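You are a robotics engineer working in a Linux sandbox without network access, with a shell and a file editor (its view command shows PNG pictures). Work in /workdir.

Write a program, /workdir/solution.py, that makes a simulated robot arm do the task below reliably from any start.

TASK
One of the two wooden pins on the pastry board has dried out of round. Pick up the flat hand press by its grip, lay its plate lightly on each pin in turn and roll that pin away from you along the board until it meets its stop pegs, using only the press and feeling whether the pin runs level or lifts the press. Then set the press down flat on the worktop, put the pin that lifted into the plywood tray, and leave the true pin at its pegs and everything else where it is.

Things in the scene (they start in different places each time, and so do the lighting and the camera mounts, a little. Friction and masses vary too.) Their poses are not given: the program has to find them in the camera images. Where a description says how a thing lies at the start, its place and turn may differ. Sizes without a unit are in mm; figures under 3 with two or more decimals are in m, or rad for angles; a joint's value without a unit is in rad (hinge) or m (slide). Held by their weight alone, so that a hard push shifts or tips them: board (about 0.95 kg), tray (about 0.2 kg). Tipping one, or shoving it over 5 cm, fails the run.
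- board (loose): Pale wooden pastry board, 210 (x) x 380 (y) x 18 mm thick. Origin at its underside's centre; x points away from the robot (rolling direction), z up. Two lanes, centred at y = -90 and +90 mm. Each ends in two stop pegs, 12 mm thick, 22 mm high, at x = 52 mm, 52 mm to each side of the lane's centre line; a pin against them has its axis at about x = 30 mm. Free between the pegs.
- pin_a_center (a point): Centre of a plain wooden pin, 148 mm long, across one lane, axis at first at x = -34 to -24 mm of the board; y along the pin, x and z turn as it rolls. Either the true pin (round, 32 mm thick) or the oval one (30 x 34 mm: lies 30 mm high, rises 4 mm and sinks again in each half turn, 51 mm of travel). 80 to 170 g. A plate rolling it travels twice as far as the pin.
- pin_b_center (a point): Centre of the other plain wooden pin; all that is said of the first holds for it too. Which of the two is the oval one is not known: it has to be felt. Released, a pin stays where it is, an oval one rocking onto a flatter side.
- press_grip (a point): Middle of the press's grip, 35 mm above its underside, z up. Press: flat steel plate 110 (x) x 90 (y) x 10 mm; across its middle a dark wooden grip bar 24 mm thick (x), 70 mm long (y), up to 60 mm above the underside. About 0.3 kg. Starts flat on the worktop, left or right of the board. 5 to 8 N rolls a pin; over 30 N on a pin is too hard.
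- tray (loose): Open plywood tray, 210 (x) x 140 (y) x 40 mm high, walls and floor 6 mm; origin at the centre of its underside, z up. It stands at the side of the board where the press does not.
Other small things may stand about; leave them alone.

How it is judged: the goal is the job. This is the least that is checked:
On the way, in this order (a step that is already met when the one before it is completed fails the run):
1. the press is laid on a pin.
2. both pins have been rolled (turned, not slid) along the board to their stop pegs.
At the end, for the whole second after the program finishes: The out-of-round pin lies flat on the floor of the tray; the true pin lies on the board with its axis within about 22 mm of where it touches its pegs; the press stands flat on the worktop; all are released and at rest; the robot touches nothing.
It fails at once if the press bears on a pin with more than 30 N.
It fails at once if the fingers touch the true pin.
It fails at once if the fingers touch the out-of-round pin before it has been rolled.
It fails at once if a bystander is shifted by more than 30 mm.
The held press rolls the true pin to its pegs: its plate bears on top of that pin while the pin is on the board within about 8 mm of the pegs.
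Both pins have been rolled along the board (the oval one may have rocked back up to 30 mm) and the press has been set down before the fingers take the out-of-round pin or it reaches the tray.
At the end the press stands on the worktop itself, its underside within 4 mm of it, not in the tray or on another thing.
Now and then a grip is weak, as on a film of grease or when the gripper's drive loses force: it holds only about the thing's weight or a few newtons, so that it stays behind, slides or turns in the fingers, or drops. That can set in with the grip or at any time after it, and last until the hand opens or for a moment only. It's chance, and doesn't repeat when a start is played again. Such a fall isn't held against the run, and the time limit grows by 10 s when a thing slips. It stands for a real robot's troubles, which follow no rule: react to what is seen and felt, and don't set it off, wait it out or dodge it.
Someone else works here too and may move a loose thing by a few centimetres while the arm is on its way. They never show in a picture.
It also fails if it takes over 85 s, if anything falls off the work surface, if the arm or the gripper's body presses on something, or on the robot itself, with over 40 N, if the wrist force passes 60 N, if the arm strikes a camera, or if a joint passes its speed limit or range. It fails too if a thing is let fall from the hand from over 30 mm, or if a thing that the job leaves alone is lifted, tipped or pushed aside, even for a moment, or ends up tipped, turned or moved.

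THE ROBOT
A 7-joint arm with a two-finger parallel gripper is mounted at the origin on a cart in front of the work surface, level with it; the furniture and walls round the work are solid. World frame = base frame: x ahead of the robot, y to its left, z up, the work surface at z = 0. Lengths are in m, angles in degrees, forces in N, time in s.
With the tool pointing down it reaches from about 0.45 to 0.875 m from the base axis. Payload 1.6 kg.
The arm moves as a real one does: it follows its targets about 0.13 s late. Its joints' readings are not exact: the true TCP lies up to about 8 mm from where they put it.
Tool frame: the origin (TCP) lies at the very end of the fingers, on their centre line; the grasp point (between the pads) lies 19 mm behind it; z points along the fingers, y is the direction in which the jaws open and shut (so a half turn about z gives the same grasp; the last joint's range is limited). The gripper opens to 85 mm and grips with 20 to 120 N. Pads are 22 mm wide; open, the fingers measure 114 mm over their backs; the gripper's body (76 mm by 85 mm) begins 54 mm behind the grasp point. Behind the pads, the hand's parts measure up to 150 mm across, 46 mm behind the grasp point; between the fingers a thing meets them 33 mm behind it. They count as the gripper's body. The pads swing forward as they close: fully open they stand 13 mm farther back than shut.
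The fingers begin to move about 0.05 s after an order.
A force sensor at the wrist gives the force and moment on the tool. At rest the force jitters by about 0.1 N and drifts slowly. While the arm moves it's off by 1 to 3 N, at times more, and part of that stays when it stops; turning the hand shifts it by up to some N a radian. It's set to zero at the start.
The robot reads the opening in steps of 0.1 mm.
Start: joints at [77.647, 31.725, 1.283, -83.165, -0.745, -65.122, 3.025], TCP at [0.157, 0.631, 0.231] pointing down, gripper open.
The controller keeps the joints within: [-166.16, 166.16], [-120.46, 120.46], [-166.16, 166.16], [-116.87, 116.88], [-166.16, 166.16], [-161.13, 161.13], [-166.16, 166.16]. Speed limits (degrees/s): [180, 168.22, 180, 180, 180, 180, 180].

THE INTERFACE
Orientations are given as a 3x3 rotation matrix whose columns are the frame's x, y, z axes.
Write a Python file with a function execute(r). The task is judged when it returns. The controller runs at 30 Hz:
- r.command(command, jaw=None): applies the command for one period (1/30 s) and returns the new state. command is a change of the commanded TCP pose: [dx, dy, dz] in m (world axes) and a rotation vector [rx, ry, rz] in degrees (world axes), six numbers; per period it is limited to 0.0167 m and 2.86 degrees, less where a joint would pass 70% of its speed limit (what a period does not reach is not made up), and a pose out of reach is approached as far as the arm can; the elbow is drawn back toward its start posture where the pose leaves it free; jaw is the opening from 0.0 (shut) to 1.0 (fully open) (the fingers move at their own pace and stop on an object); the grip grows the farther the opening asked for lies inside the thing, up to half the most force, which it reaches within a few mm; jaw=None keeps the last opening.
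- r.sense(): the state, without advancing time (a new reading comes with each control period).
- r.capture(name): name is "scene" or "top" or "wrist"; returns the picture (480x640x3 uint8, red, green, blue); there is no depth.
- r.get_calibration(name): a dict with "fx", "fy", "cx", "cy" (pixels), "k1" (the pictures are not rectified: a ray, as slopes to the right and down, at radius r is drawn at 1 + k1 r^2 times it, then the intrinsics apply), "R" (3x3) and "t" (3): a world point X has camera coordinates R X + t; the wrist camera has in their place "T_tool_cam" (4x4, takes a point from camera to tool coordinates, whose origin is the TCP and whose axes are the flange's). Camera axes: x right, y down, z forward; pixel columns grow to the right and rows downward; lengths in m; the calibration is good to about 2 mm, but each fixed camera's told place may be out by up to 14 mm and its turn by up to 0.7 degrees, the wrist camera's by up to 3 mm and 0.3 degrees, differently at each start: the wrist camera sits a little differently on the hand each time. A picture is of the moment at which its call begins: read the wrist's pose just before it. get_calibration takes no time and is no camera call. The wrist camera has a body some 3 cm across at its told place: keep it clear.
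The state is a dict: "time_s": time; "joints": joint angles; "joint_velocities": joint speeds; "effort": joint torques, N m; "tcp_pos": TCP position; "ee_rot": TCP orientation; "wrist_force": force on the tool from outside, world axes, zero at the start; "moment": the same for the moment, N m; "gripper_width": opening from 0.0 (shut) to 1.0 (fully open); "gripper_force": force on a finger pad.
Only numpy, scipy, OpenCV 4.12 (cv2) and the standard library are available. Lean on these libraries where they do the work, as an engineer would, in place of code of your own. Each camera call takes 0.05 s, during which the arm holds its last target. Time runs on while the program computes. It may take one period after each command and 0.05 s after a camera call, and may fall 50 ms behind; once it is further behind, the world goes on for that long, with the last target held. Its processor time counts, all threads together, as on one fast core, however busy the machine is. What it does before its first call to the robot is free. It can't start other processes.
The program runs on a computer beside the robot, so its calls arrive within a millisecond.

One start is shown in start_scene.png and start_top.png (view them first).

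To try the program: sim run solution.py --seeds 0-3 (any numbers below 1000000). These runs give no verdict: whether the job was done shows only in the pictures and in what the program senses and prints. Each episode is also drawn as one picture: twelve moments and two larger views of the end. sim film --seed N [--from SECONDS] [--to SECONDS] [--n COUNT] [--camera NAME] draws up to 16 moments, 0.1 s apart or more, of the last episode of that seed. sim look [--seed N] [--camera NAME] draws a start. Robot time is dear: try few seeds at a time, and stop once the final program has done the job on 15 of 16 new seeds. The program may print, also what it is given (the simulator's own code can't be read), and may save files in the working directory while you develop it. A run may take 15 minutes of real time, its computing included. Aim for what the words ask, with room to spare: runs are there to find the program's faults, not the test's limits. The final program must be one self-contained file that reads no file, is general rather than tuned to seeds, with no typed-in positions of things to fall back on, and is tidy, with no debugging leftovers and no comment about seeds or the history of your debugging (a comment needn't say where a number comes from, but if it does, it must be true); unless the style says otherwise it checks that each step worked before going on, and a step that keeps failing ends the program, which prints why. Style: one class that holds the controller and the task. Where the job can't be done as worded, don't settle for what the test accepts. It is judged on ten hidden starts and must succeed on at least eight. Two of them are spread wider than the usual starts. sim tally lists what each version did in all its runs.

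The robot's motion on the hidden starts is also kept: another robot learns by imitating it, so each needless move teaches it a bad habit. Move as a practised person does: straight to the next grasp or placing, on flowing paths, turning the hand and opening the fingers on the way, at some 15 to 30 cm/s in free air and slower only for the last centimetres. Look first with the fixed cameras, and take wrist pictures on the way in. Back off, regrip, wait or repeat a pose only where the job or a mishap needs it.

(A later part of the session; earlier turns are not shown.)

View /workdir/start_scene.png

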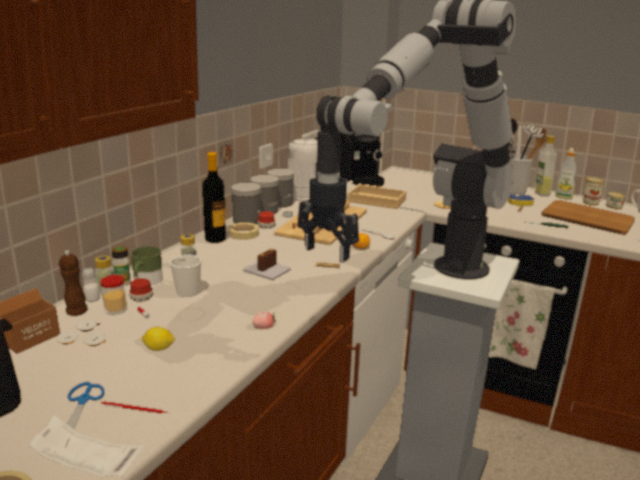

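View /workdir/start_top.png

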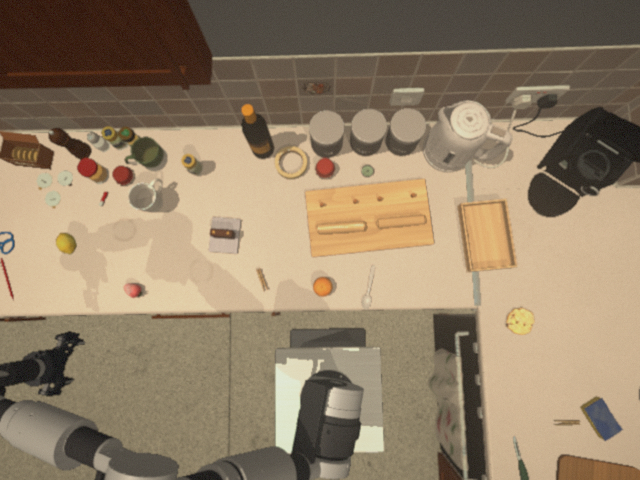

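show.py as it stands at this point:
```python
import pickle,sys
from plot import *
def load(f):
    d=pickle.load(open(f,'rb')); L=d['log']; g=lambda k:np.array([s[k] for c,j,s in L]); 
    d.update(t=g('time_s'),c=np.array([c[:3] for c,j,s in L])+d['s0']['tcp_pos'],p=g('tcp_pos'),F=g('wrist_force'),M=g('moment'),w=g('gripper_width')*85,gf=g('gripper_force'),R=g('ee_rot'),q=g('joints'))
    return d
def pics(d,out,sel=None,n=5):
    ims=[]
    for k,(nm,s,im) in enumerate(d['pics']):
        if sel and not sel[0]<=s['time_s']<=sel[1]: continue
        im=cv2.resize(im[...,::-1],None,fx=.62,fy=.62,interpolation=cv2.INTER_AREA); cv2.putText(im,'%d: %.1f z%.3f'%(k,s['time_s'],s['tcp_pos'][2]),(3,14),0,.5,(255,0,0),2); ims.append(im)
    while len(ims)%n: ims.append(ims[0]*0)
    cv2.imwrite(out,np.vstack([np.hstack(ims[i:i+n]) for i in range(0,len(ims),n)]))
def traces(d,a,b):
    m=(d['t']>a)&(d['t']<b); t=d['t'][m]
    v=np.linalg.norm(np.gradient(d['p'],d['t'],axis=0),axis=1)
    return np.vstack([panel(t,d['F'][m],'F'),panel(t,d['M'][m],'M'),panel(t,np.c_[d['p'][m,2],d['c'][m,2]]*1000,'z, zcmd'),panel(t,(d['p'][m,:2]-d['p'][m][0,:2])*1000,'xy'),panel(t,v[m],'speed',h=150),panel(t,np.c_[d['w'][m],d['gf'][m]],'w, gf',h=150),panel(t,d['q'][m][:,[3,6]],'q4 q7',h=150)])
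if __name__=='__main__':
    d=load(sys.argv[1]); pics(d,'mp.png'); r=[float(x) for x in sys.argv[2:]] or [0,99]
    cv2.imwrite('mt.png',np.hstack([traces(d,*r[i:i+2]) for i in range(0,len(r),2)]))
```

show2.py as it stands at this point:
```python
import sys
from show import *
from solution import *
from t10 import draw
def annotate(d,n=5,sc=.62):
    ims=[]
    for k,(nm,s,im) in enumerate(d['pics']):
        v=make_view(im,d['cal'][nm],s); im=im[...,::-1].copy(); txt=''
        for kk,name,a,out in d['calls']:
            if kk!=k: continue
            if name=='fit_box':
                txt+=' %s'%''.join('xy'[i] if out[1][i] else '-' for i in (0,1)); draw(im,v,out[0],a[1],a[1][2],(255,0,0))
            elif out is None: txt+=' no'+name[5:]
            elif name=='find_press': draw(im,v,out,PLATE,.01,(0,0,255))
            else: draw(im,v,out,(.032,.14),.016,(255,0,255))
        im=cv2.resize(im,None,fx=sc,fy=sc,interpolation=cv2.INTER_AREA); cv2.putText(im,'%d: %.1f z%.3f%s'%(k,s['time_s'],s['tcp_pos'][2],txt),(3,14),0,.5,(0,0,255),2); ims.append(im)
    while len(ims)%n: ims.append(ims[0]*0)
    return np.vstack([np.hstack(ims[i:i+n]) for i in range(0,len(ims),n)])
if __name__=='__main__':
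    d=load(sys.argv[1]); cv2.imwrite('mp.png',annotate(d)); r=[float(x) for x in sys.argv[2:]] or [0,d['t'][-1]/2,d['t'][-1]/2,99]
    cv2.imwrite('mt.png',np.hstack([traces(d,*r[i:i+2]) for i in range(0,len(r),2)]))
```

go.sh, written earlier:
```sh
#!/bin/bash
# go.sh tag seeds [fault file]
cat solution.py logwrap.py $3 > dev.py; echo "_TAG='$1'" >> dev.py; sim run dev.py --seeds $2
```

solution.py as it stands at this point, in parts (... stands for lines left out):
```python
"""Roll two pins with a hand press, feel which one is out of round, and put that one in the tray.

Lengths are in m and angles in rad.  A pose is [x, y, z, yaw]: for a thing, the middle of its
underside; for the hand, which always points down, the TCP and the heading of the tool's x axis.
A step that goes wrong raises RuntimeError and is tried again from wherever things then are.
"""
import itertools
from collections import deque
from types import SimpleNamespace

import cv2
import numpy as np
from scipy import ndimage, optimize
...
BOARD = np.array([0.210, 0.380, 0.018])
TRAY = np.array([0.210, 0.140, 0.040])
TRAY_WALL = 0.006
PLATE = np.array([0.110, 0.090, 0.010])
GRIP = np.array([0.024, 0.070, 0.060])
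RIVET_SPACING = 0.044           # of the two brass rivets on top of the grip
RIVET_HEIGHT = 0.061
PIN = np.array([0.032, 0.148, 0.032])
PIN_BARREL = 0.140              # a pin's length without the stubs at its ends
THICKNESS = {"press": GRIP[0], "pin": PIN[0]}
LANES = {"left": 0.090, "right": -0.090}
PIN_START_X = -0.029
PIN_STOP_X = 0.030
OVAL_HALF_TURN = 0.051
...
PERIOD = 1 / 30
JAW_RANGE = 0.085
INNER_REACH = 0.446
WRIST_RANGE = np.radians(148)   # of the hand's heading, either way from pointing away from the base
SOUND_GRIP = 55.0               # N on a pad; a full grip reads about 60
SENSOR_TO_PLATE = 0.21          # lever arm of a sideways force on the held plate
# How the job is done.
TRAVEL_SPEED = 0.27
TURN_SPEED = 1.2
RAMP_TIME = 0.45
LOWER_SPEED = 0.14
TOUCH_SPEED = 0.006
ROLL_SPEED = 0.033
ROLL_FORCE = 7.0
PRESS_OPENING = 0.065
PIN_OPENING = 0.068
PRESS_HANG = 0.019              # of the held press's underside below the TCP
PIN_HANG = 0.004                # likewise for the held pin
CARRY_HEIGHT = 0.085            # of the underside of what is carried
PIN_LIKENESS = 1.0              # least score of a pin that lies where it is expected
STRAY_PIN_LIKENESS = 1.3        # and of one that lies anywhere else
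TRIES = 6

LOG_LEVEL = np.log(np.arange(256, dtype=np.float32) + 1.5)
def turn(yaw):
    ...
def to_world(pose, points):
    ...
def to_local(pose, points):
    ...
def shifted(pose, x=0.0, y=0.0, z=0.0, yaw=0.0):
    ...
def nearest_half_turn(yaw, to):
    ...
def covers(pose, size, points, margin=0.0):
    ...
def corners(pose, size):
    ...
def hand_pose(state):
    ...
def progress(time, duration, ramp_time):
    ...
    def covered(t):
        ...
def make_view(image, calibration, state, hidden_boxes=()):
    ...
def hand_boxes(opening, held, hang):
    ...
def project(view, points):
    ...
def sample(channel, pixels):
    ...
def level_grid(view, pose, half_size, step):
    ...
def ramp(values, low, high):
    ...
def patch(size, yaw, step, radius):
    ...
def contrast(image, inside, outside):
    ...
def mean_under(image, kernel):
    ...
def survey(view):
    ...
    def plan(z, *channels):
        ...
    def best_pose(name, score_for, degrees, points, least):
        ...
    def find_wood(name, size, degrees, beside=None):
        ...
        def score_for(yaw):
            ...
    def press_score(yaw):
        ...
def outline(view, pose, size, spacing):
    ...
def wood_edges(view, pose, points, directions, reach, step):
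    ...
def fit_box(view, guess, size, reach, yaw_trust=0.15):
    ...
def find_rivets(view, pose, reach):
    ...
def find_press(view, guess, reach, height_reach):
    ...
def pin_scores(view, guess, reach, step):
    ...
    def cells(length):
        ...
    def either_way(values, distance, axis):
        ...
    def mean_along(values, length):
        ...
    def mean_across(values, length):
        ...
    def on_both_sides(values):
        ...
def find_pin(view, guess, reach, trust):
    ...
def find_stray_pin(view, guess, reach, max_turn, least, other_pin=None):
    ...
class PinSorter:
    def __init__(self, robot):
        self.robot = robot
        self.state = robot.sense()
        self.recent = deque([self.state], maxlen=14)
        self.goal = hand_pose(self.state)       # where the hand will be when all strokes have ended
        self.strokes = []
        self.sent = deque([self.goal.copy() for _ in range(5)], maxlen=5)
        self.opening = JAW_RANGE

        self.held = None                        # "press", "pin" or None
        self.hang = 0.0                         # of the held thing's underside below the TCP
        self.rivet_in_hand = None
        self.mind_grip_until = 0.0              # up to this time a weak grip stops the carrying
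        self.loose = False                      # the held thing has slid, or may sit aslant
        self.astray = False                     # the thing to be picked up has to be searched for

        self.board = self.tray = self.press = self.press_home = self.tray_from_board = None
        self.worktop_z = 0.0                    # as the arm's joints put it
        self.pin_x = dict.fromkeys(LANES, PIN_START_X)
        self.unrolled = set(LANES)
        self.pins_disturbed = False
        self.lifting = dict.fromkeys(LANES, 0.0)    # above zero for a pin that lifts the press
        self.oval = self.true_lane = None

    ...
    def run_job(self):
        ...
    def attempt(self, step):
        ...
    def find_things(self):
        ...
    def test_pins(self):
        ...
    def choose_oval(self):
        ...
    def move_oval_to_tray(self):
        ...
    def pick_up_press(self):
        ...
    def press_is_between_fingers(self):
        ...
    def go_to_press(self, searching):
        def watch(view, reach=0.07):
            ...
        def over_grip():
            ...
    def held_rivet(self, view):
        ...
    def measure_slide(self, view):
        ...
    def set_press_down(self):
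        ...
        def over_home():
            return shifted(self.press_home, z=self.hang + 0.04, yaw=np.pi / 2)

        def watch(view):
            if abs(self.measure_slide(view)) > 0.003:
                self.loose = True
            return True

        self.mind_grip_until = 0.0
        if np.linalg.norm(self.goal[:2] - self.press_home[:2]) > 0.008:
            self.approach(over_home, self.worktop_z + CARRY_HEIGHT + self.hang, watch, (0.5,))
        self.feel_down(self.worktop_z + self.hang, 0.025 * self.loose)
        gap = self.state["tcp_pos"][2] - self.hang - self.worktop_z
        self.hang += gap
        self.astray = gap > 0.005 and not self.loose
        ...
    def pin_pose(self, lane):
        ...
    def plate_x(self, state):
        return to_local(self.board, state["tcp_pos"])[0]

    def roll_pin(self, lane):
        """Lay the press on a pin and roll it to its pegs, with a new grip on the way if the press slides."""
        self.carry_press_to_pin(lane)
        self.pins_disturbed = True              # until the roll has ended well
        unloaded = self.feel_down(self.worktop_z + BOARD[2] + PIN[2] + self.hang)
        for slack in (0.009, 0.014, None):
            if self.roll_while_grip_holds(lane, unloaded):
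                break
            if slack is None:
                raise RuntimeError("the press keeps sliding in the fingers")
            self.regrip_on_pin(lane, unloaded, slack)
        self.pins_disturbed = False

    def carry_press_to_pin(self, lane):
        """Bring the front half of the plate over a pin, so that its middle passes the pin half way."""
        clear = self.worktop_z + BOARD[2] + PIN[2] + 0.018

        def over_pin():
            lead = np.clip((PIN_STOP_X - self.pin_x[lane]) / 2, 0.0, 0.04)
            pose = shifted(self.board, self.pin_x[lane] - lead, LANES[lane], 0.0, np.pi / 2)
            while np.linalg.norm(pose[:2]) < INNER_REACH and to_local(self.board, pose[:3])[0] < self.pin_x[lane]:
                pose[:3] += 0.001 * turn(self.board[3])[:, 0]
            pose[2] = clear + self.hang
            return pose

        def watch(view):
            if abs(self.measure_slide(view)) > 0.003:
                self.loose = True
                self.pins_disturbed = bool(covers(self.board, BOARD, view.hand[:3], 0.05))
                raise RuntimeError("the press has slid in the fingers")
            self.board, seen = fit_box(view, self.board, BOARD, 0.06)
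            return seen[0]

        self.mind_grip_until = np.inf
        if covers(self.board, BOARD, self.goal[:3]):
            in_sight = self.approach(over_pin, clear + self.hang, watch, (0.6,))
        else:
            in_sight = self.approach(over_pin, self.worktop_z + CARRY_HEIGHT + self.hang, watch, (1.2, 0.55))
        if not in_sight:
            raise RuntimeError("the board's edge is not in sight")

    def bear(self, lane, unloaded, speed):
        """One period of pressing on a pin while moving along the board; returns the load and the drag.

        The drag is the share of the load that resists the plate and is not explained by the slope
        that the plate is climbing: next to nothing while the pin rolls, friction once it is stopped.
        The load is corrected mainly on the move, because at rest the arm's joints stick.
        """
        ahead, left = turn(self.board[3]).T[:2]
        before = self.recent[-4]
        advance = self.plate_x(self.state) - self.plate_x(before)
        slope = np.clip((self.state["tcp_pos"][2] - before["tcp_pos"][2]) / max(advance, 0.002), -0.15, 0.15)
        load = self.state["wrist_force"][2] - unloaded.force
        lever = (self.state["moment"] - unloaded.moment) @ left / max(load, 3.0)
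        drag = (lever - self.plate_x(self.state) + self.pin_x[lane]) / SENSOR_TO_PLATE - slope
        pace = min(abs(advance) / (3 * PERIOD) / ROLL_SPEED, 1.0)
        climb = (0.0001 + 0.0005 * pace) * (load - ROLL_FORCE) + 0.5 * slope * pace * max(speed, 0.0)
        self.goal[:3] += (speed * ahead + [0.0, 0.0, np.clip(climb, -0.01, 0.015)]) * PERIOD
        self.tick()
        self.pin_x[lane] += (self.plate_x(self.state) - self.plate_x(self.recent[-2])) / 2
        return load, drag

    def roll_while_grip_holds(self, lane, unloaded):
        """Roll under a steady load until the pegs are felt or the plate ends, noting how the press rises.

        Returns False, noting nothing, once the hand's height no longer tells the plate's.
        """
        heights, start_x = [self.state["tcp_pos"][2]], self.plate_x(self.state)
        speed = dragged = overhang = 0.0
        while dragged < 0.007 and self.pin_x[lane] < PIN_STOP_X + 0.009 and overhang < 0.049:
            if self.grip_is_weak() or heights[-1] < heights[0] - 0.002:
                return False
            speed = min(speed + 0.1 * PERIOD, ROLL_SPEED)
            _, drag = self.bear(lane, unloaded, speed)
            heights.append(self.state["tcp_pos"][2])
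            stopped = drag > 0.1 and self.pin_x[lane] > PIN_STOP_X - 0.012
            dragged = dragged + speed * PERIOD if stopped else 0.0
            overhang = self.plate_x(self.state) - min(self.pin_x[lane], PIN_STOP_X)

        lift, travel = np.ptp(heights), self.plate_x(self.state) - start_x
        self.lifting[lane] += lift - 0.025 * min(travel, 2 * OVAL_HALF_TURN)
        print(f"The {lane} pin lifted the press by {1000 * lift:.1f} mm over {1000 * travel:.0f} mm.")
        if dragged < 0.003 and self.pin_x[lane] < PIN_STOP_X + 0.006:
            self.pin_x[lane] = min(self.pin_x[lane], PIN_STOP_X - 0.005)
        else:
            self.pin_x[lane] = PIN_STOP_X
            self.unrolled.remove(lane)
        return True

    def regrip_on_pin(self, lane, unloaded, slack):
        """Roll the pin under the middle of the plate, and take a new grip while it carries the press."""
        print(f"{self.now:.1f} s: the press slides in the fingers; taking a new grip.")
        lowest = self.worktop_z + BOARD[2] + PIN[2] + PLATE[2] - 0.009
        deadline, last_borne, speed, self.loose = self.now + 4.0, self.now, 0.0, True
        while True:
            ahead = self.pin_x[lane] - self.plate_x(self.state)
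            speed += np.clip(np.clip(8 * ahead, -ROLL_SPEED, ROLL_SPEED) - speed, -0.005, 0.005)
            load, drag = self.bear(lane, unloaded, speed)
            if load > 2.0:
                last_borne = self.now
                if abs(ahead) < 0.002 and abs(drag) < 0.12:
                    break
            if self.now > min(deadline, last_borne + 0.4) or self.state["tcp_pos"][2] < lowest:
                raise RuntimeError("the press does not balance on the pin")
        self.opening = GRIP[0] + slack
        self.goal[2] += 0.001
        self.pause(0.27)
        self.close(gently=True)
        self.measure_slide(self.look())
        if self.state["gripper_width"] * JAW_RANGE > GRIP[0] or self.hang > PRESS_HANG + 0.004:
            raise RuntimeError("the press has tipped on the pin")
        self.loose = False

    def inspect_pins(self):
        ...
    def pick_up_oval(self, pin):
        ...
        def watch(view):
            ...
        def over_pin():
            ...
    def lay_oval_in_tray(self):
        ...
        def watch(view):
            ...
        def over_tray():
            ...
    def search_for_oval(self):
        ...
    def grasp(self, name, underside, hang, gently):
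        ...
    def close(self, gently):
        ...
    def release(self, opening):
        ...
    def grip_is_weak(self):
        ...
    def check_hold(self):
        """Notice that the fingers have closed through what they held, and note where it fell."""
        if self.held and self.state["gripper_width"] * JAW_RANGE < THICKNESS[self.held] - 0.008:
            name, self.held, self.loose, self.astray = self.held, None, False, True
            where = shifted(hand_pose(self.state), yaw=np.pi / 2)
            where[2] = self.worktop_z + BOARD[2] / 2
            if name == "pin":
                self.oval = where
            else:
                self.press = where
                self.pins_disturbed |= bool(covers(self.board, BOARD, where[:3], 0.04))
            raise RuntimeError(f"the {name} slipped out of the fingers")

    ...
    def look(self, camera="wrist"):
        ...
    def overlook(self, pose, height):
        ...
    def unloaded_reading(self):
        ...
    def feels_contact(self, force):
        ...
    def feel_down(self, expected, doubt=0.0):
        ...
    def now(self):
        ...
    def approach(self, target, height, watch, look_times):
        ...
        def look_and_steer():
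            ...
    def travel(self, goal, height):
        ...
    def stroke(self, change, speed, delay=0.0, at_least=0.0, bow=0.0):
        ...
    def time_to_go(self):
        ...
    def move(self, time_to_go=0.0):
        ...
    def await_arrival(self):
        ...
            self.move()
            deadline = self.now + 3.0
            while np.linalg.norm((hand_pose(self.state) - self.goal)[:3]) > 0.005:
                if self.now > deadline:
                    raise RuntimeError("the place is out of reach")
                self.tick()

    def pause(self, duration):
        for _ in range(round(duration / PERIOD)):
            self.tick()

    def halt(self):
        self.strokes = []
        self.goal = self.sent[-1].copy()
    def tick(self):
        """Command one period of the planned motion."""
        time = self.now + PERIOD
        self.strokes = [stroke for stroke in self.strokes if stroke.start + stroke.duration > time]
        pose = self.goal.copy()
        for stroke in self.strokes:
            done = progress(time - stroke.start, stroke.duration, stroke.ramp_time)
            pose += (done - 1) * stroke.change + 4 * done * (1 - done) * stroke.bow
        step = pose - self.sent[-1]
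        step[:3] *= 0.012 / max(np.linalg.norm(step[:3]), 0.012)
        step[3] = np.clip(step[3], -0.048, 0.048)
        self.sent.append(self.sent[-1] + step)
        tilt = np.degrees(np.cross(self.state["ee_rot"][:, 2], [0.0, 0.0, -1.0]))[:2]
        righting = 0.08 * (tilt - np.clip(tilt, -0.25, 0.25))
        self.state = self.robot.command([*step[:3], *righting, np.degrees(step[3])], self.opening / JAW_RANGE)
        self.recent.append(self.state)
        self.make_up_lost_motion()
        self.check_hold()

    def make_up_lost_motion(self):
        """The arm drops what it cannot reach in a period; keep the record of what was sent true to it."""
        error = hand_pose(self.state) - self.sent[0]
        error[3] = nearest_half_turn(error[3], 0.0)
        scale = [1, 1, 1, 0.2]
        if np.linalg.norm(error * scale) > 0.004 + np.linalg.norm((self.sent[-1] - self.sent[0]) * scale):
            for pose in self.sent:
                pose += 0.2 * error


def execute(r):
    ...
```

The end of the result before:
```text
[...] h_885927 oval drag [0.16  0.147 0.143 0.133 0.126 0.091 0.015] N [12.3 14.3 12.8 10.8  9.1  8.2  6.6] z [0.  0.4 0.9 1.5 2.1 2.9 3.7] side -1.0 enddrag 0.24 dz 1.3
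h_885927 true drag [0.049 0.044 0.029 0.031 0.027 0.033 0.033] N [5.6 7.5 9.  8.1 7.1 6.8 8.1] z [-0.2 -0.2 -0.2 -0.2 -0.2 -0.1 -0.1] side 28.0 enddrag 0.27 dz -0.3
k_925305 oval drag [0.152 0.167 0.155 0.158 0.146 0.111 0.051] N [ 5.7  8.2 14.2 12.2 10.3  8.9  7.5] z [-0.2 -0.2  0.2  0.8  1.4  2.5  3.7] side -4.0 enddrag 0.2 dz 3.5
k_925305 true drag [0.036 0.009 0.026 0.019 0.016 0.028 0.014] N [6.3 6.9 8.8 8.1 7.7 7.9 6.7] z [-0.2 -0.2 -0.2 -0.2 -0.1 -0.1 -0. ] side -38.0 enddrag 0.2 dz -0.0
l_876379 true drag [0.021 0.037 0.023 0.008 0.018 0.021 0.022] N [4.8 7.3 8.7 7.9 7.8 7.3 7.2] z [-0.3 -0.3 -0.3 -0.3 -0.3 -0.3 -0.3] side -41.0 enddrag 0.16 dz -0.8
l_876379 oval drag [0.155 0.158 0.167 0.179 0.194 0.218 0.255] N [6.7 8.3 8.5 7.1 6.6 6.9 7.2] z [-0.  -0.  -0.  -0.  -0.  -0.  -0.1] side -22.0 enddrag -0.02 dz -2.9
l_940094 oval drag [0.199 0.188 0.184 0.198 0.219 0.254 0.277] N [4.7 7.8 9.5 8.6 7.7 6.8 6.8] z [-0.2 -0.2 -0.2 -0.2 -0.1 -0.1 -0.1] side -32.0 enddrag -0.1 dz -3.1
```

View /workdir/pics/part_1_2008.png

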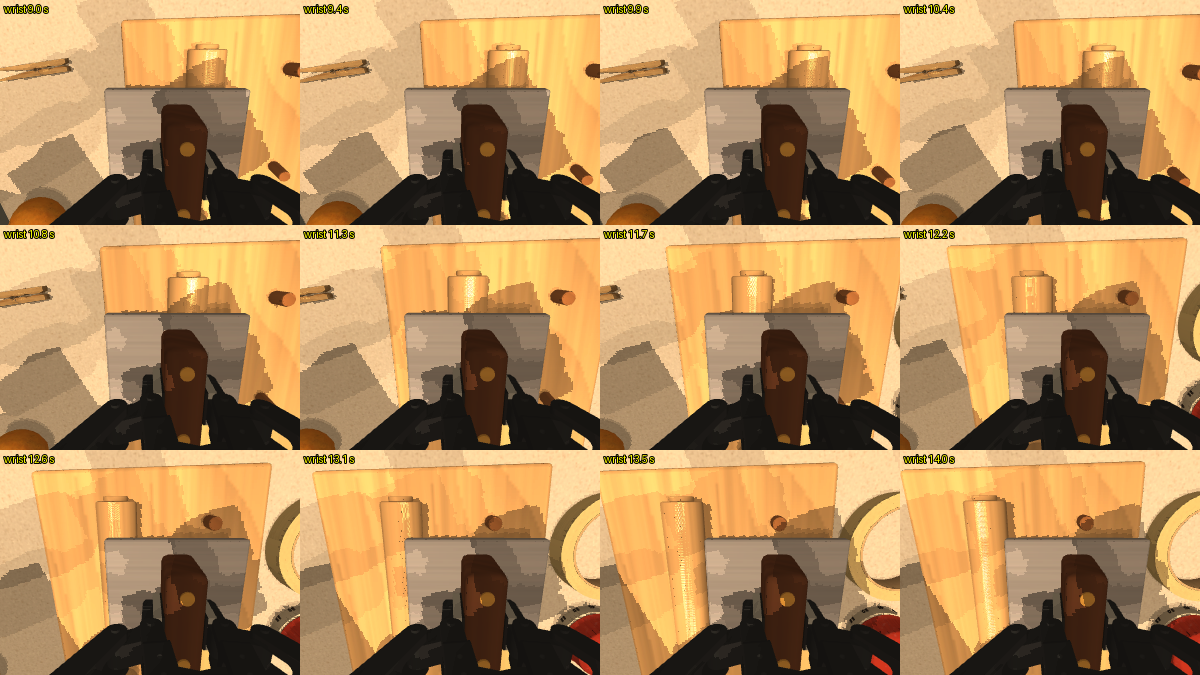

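```bash
cd /workdir && cp solution.py solution_v10.py && python3 - <<'EOF'
s=open('solution.py').read()
def rep(a,b):
    global s
    assert s.count(a)==1,a
    s=s.replace(a,b)
rep("for the hand, which always points down, the TCP","for the hand, which points down, the TCP")
rep("ROLL_FORCE = 7.0\n","""ROLL_FORCE = 7.0
ROLL_LEAN = np.radians(5)       # front edge up: a level plate can skid over an oval pin on its flat side
LEAN_SPEED = 0.15
""")
rep("""        self.opening = JAW_RANGE

""","""        self.opening = JAW_RANGE
        self.lean = self.lean_goal = 0.0        # of the fingers, towards the board's far edge

""")
rep("""        self.unrolled = set(LANES)
""","""        self.unrolled = set(LANES)
        self.roll_lean = ROLL_LEAN
""")
rep("""        self.mind_grip_until = 0.0
        if np.linalg.norm(self.goal[:2] - self.press_home""","""        self.mind_grip_until = self.lean_goal = 0.0
        if np.linalg.norm(self.goal[:2] - self.press_home""")
rep("""        return to_local(self.board, state["tcp_pos"])[0]

""","""        return to_local(self.board, state["tcp_pos"])[0]

    def plate_lean(self):
        return self.state["ee_rot"][:, 2] @ turn(self.board[3])[:, 0]

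    def overhang(self, lane):
        \"\"\"How far the middle of the plate is past a pin.\"\"\"
        return self.plate_x(self.state) - min(self.pin_x[lane], PIN_STOP_X)

    def bearing_height(self, lane):
        \"\"\"The hand's height, less what is due to the leaning plate's passing over a pin.\"\"\"
        return self.state["tcp_pos"][2] - self.plate_lean() * self.overhang(lane)

""")
rep("""        unloaded = self.feel_down(self.worktop_z + BOARD[2] + PIN[2] + self.hang)
""","""        lead = self.pin_x[lane] - to_local(self.board, self.goal[:3])[0]
        unloaded = self.feel_down(self.worktop_z + BOARD[2] + PIN[2] + self.hang - lead * self.roll_lean)
""")
rep("""        self.mind_grip_until = np.inf
""","""        self.mind_grip_until, self.lean_goal = np.inf, self.roll_lean
""")
rep("""        slope = np.clip((self.state["tcp_pos"][2] - before["tcp_pos"][2]) / max(advance, 0.002), -0.15, 0.15)
""","""        rise = self.state["tcp_pos"][2] - before["tcp_pos"][2]
        lean = self.plate_lean()
        slope = np.clip((rise - lean / 2 * advance) / max(advance, 0.002), -0.15, 0.15)
""")
rep("""        drag = (lever - self.plate_x(self.state) + self.pin_x[lane]) / SENSOR_TO_PLATE - slope
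""","""        drag = (lever - self.plate_x(self.state) + self.pin_x[lane]) / SENSOR_TO_PLATE + lean / 2 - slope
""")
rep("""        self.goal[:3] += (speed * ahead + [0.0, 0.0, np.clip(climb, -0.01, 0.015)]) * PERIOD
""","""        self.goal[:3] += (speed * ahead + [0.0, 0.0, lean / 2 * speed + np.clip(climb, -0.01, 0.015)]) * PERIOD
""")
a=s.index("        heights, start_x = [self.state"); b=s.index("        lift, travel = np.ptp")
s=s[:a]+'''        heights, start_x = [self.bearing_height(lane)], self.plate_x(self.state)
        speed = dragged = 0.0
        while self.pin_x[lane] < PIN_STOP_X + 0.009 and self.overhang(lane) < 0.049:
            if self.grip_is_weak() or heights[-1] < heights[0] - 0.002:
                return False
            speed = min(speed + 0.1 * PERIOD, ROLL_SPEED)
            _, drag = self.bear(lane, unloaded, speed)
            heights.append(self.bearing_height(lane))
            dragged = dragged + speed * PERIOD if drag > 0.1 else 0.0
            if dragged > 0.007 and self.pin_x[lane] > PIN_STOP_X - 0.008:
                break
            if dragged > 0.018 and self.pin_x[lane] < PIN_STOP_X - 0.025:
                self.note_skid(lane, dragged)
                return True

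'''+s[b:]
rep('''    def regrip_on_pin(''','''    def note_skid(self, lane, length):
        """The plate has slid over a pin that stayed behind: it is to be laid on again, leaning more."""
        self.pin_x[lane] -= length / 2
        if self.roll_lean > 2 * ROLL_LEAN:
            raise RuntimeError(f"the {lane} pin will not roll")
        self.roll_lean += 0.6 * ROLL_LEAN
        print(f"{self.now:.1f} s: the plate skids over the {lane} pin; leaning it more.")

    def regrip_on_pin(''')
rep('''        self.opening = GRIP[0] + slack
''','''        self.lean_to(0.0)
        self.opening = GRIP[0] + slack
''')
rep('''            raise RuntimeError("the press has tipped on the pin")
''','''            raise RuntimeError("the press has tipped on the pin")
        self.lean_to(self.roll_lean)
''')
rep('''                self.press = where
''','''                self.press, self.lean_goal = where, 0.0
''')
rep('''    def pause(self, duration):
''','''    def lean_to(self, lean):
        self.lean_goal = lean
        self.pause(abs(lean - self.lean) / LEAN_SPEED + 0.4)

    def pause(self, duration):
''')
rep('''        tilt = np.degrees(np.cross(self.state["ee_rot"][:, 2], [0.0, 0.0, -1.0]))[:2]
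        righting = 0.08 * (tilt - np.clip(tilt, -0.25, 0.25))
        self.state = self.robot.command([*step[:3], *righting, np.degrees(step[3])], self.opening / JAW_RANGE)
''','''        self.state = self.robot.command([*step[:3], *self.tilt_step(), np.degrees(step[3])], self.opening / JAW_RANGE)
''')
rep('''    def make_up_lost_motion(self):
''','''    def tilt_step(self):
        """This period's turn about x and y, in degrees, that keeps the hand upright but for its lean."""
        self.lean += np.clip(self.lean_goal - self.lean, -LEAN_SPEED * PERIOD, LEAN_SPEED * PERIOD)
        wanted = np.array([0.0, 0.0, -1.0])
        if self.lean:
            wanted += self.lean * turn(self.board[3] + hand_pose(self.state)[3] - self.goal[3])[:, 0]
        error = np.degrees(np.cross(self.state["ee_rot"][:, 2], wanted))[:2]
        return 0.08 * (error - np.clip(error, -0.15, 0.15))

    def make_up_lost_motion(self):
''')
open('solution.py','w').write(s)
EOF
cat > fF.py <<'EOF'

_b = PinSorter.bear; _B = []
def bear(self, lane, u, sp):
    out = _b(self, lane, u, sp); _B.append([self.now, *out, self.bearing_height(lane), self.pin_x[lane], self.plate_lean()]); np.save('data/bear_%s_%06d.npy' % (_TAG, int(abs(self.robot.get_calibration('top')['t']).sum() * 1e8) % 1000000), _B) if len(_B) % 5 == 0 else 0; return out
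PinSorter.bear = bear
EOF
./go.sh m 2007,2008 fF.py
```

```text
seed 2007: ran (33.92 s, 0.2 s of it while the program computed)
  peaks (forces smoothed over 0.04 s; joint_speed as a share of its limit): {'wrist_N': 12.6, 'joint_speed': 0.44}; upsets: ['press was moved 34 mm at 3.8 s']
  printed:
    The left pin lifted the press by 0.7 mm over 130 mm.
    The right pin lifted the press by 4.1 mm over 118 mm.
    The right pin is out of round.
    Done.
    LOG data/m_876379.pkl end 32.5
seed 2008: ran (36.04 s, 0.14 s of it while the program computed)
  peaks (forces smoothed over 0.04 s; joint_speed as a share of its limit): {'wrist_N': 11.46, 'joint_speed': 0.39}
  printed:
    The left pin lifted the press by 4.1 mm over 102 mm.
    The right pin lifted the press by 0.4 mm over 131 mm.
    The left pin is out of round.
    26.8 s: the grip on the pin has gone weak; trying again.
    Done.
    LOG data/m_940094.pkl end 34.6
seed 2007 drawn, picture: /workdir/pics/film_42_2007.png
seed 2008 drawn, picture: /workdir/pics/film_42_2008.png
2 run
```

```bash
cd /workdir && cat > t16.py <<'EOF'
import sys
from show import *
cols=[]
for tag in sys.argv[1:]:
    d=load('data/%s.pkl'%tag); B=np.load('data/bear_%s.npy'%tag); t=B[:,0]; m=(d['t']>t[0]-3)&(d['t']<t[-1]+3.5); T=d['t'][m]
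    f=lambda k:np.interp(T,t,B[:,k])
    cols.append(np.vstack([panel(T,d['F'][m],'F'),panel(T,d['M'][m],'M'),panel(T,np.clip(f(2),-.2,.4),'drag'),panel(T,f(3)*1e3,'bearing h'),panel(T,f(4)*1e3,'pin x',h=150),panel(T,np.degrees(d['R'][m][:,:2,2]),'lean xy',h=150),panel(T,d['p'][m,2]*1e3,'z',h=150)]))
cv2.imwrite('mt.png',np.hstack(cols))
EOF
python3 t16.py m_876379 m_940094; python3 show2.py data/m_940094.pkl 0 1 >/dev/null; python3 t16.py m_876379 m_940094
```

View /workdir/mt.png

View /workdir/mp.png

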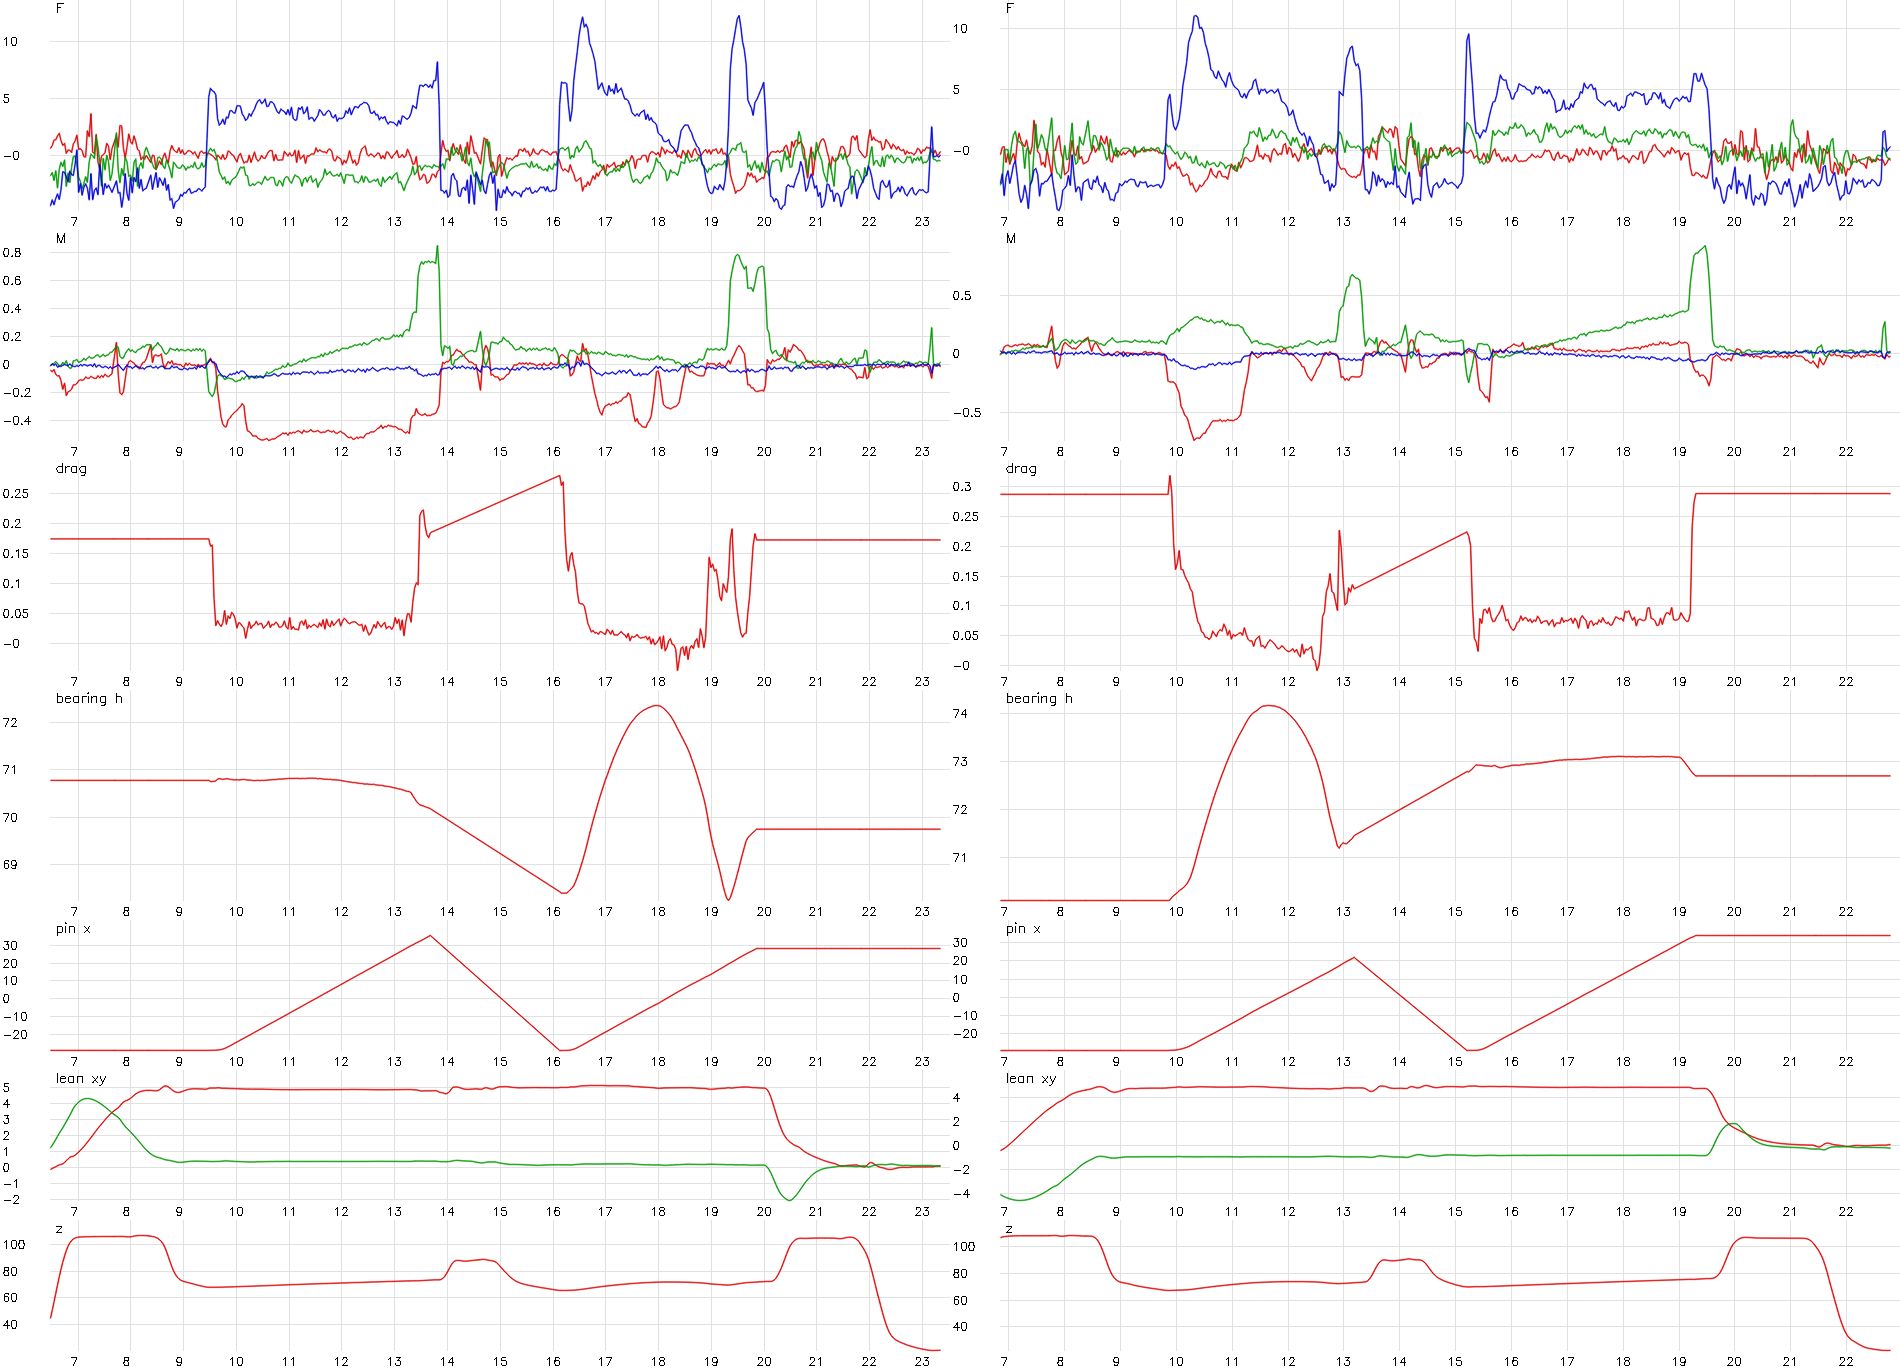

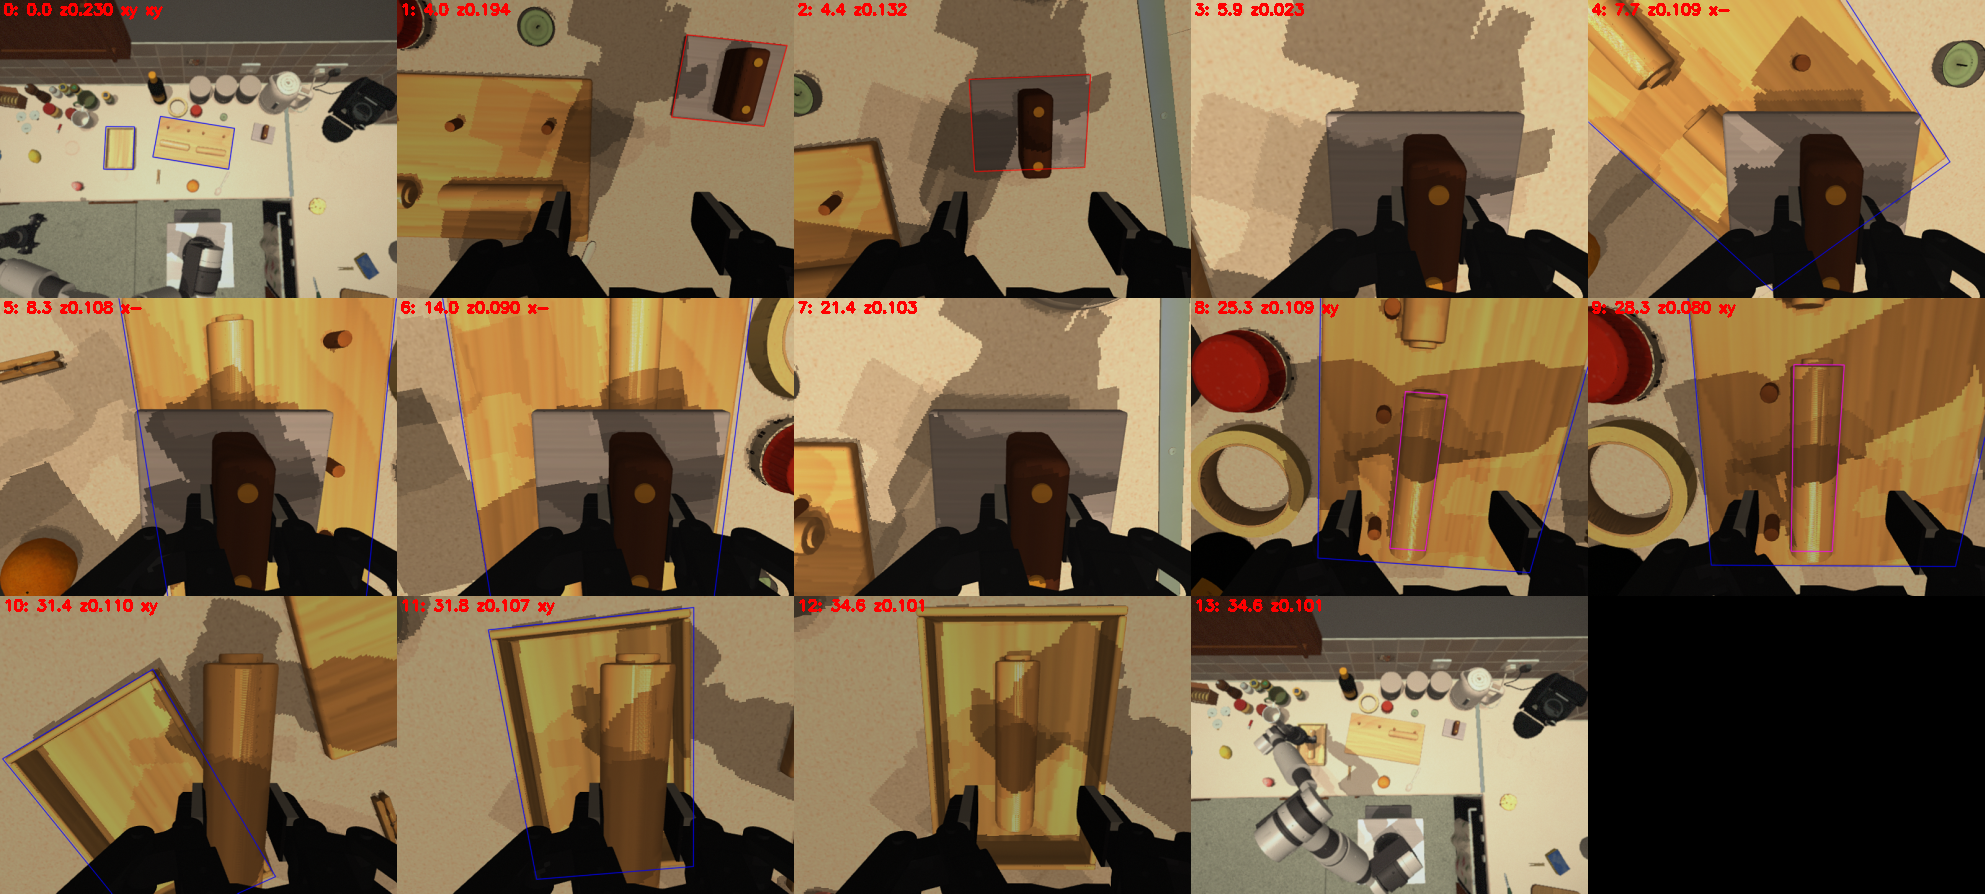

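```bash
cd /workdir && python3 - <<'EOF'
s=open('solution.py').read()
def rep(a,b):
    global s
    assert s.count(a)==1,a
    s=s.replace(a,b)
a=s.index("        heights, start_x = [self.bearing_height"); b=s.index("        lift, travel = np.ptp")
s=s[:a]+'''        heights, drags = [self.bearing_height(lane)], []
        start_x, pin_start_x = self.plate_x(self.state), self.pin_x[lane]
        speed = dragged = skidded = 0.0
        while self.pin_x[lane] < PIN_STOP_X + 0.009 and self.overhang(lane) < 0.049 and dragged < 0.007:
            if self.grip_is_weak() or heights[-1] < heights[0] - 0.0025:
                return False
            speed = min(speed + 0.1 * PERIOD, ROLL_SPEED)
            load, drag = self.bear(lane, unloaded, speed)
            heights.append(self.bearing_height(lane))
            drags.append(drag if load > 3.0 else 0.0)
            stopped = drags[-1] > np.median(drags) + 0.07 and self.pin_x[lane] > PIN_STOP_X - 0.012
            dragged = dragged + speed * PERIOD if stopped else 0.0
            skidding = drags[-1] > 0.13 and self.pin_x[lane] < PIN_STOP_X - 0.025
            skidded = skidded + speed * PERIOD if skidding else 0.0
            if skidded > 0.016:
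                self.pin_x[lane] = pin_start_x
                self.lean_more(lane)
                return True

'''+s[b:]
rep('''    def note_skid(self, lane, length):
        """The plate has slid over a pin that stayed behind: it is to be laid on again, leaning more."""
        self.pin_x[lane] -= length / 2
''','''    def lean_more(self, lane):
        """The plate has skidded over a pin that stayed behind: it is to be laid on again, more steeply."""
''')
rep("""        self.lean = self.lean_goal = 0.0        # of the fingers, towards the board's far edge
""","""        self.lean_goal = 0.0                    # of the fingers, towards the board's far edge
        self.lean = np.zeros(3)                 # as far as it has got, in the hand's frame
""")
rep("self.pause(abs(lean - self.lean) / LEAN_SPEED + 0.4)","self.pause(self.roll_lean / LEAN_SPEED + 0.4)")
rep('''        self.lean += np.clip(self.lean_goal - self.lean, -LEAN_SPEED * PERIOD, LEAN_SPEED * PERIOD)
        wanted = np.array([0.0, 0.0, -1.0])
        if self.lean:
            wanted += self.lean * turn(self.board[3] + hand_pose(self.state)[3] - self.goal[3])[:, 0]
''','''        change = self.lean_goal * turn(self.board[3] - self.goal[3])[:, 0] - self.lean
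        self.lean += np.clip(change, -LEAN_SPEED * PERIOD, LEAN_SPEED * PERIOD)
        wanted = turn(hand_pose(self.state)[3]) @ self.lean - [0.0, 0.0, 1.0]
''')
open('solution.py','w').write(s)
EOF
awk 'length>120{print FNR": "length}' solution.py
cat fF.py > fG.py; echo "
ROLL_LEAN0 = ROLL_LEAN
_i = PinSorter.__init__
def _init(self, r): _i(self, r); self.roll_lean = -0.005
PinSorter.__init__ = _init" >> fG.py
./go.sh n 2007 fG.py; ./go.sh o 2008,8 fF.py
```

```text
seed 2007: ran (35.73 s, 0.23 s of it while the program computed)
  peaks (forces smoothed over 0.04 s; joint_speed as a share of its limit): {'wrist_N': 10.17, 'joint_speed': 0.42}; upsets: ['press was moved 34 mm at 3.8 s']
  printed:
    The left pin lifted the press by 0.6 mm over 129 mm.
    16.8 s: the plate skids over the right pin; leaning it more.
    The right pin lifted the press by 4.0 mm over 102 mm.
    The right pin is out of round.
    Done.
    LOG data/n_876379.pkl end 34.3
seed 2007 drawn, picture: /workdir/pics/film_43_2007.png
1 run
seed 2008: ran (33.14 s, 0.19 s of it while the program computed)
  peaks (forces smoothed over 0.04 s; joint_speed as a share of its limit): {'wrist_N': 11.57, 'joint_speed': 0.39}
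  printed:
    The left pin lifted the press by 4.1 mm over 106 mm.
    The right pin lifted the press by 0.4 mm over 131 mm.
    The left pin is out of round.
    Done.
    LOG data/o_940094.pkl end 31.7
seed 8: ran (43.46 s, 0.33 s of it while the program computed)
  peaks (forces smoothed over 0.04 s; joint_speed as a share of its limit): {'wrist_N': 12.4, 'joint_speed': 0.42}; upsets: ['press was moved 16 mm at 1.7 s']
  printed:
    The right pin lifted the press by 4.7 mm over 107 mm.
    11.6 s: the press has slid in the fingers; trying again.
    The left pin lifted the press by 0.3 mm over 117 mm.
    The right pin is out of round.
    Done.
    LOG data/o_592762.pkl end 42.1
seed 8 drawn, picture: /workdir/pics/film_45_8.png
seed 2008 drawn, picture: /workdir/pics/film_45_2008.png
2 run
```

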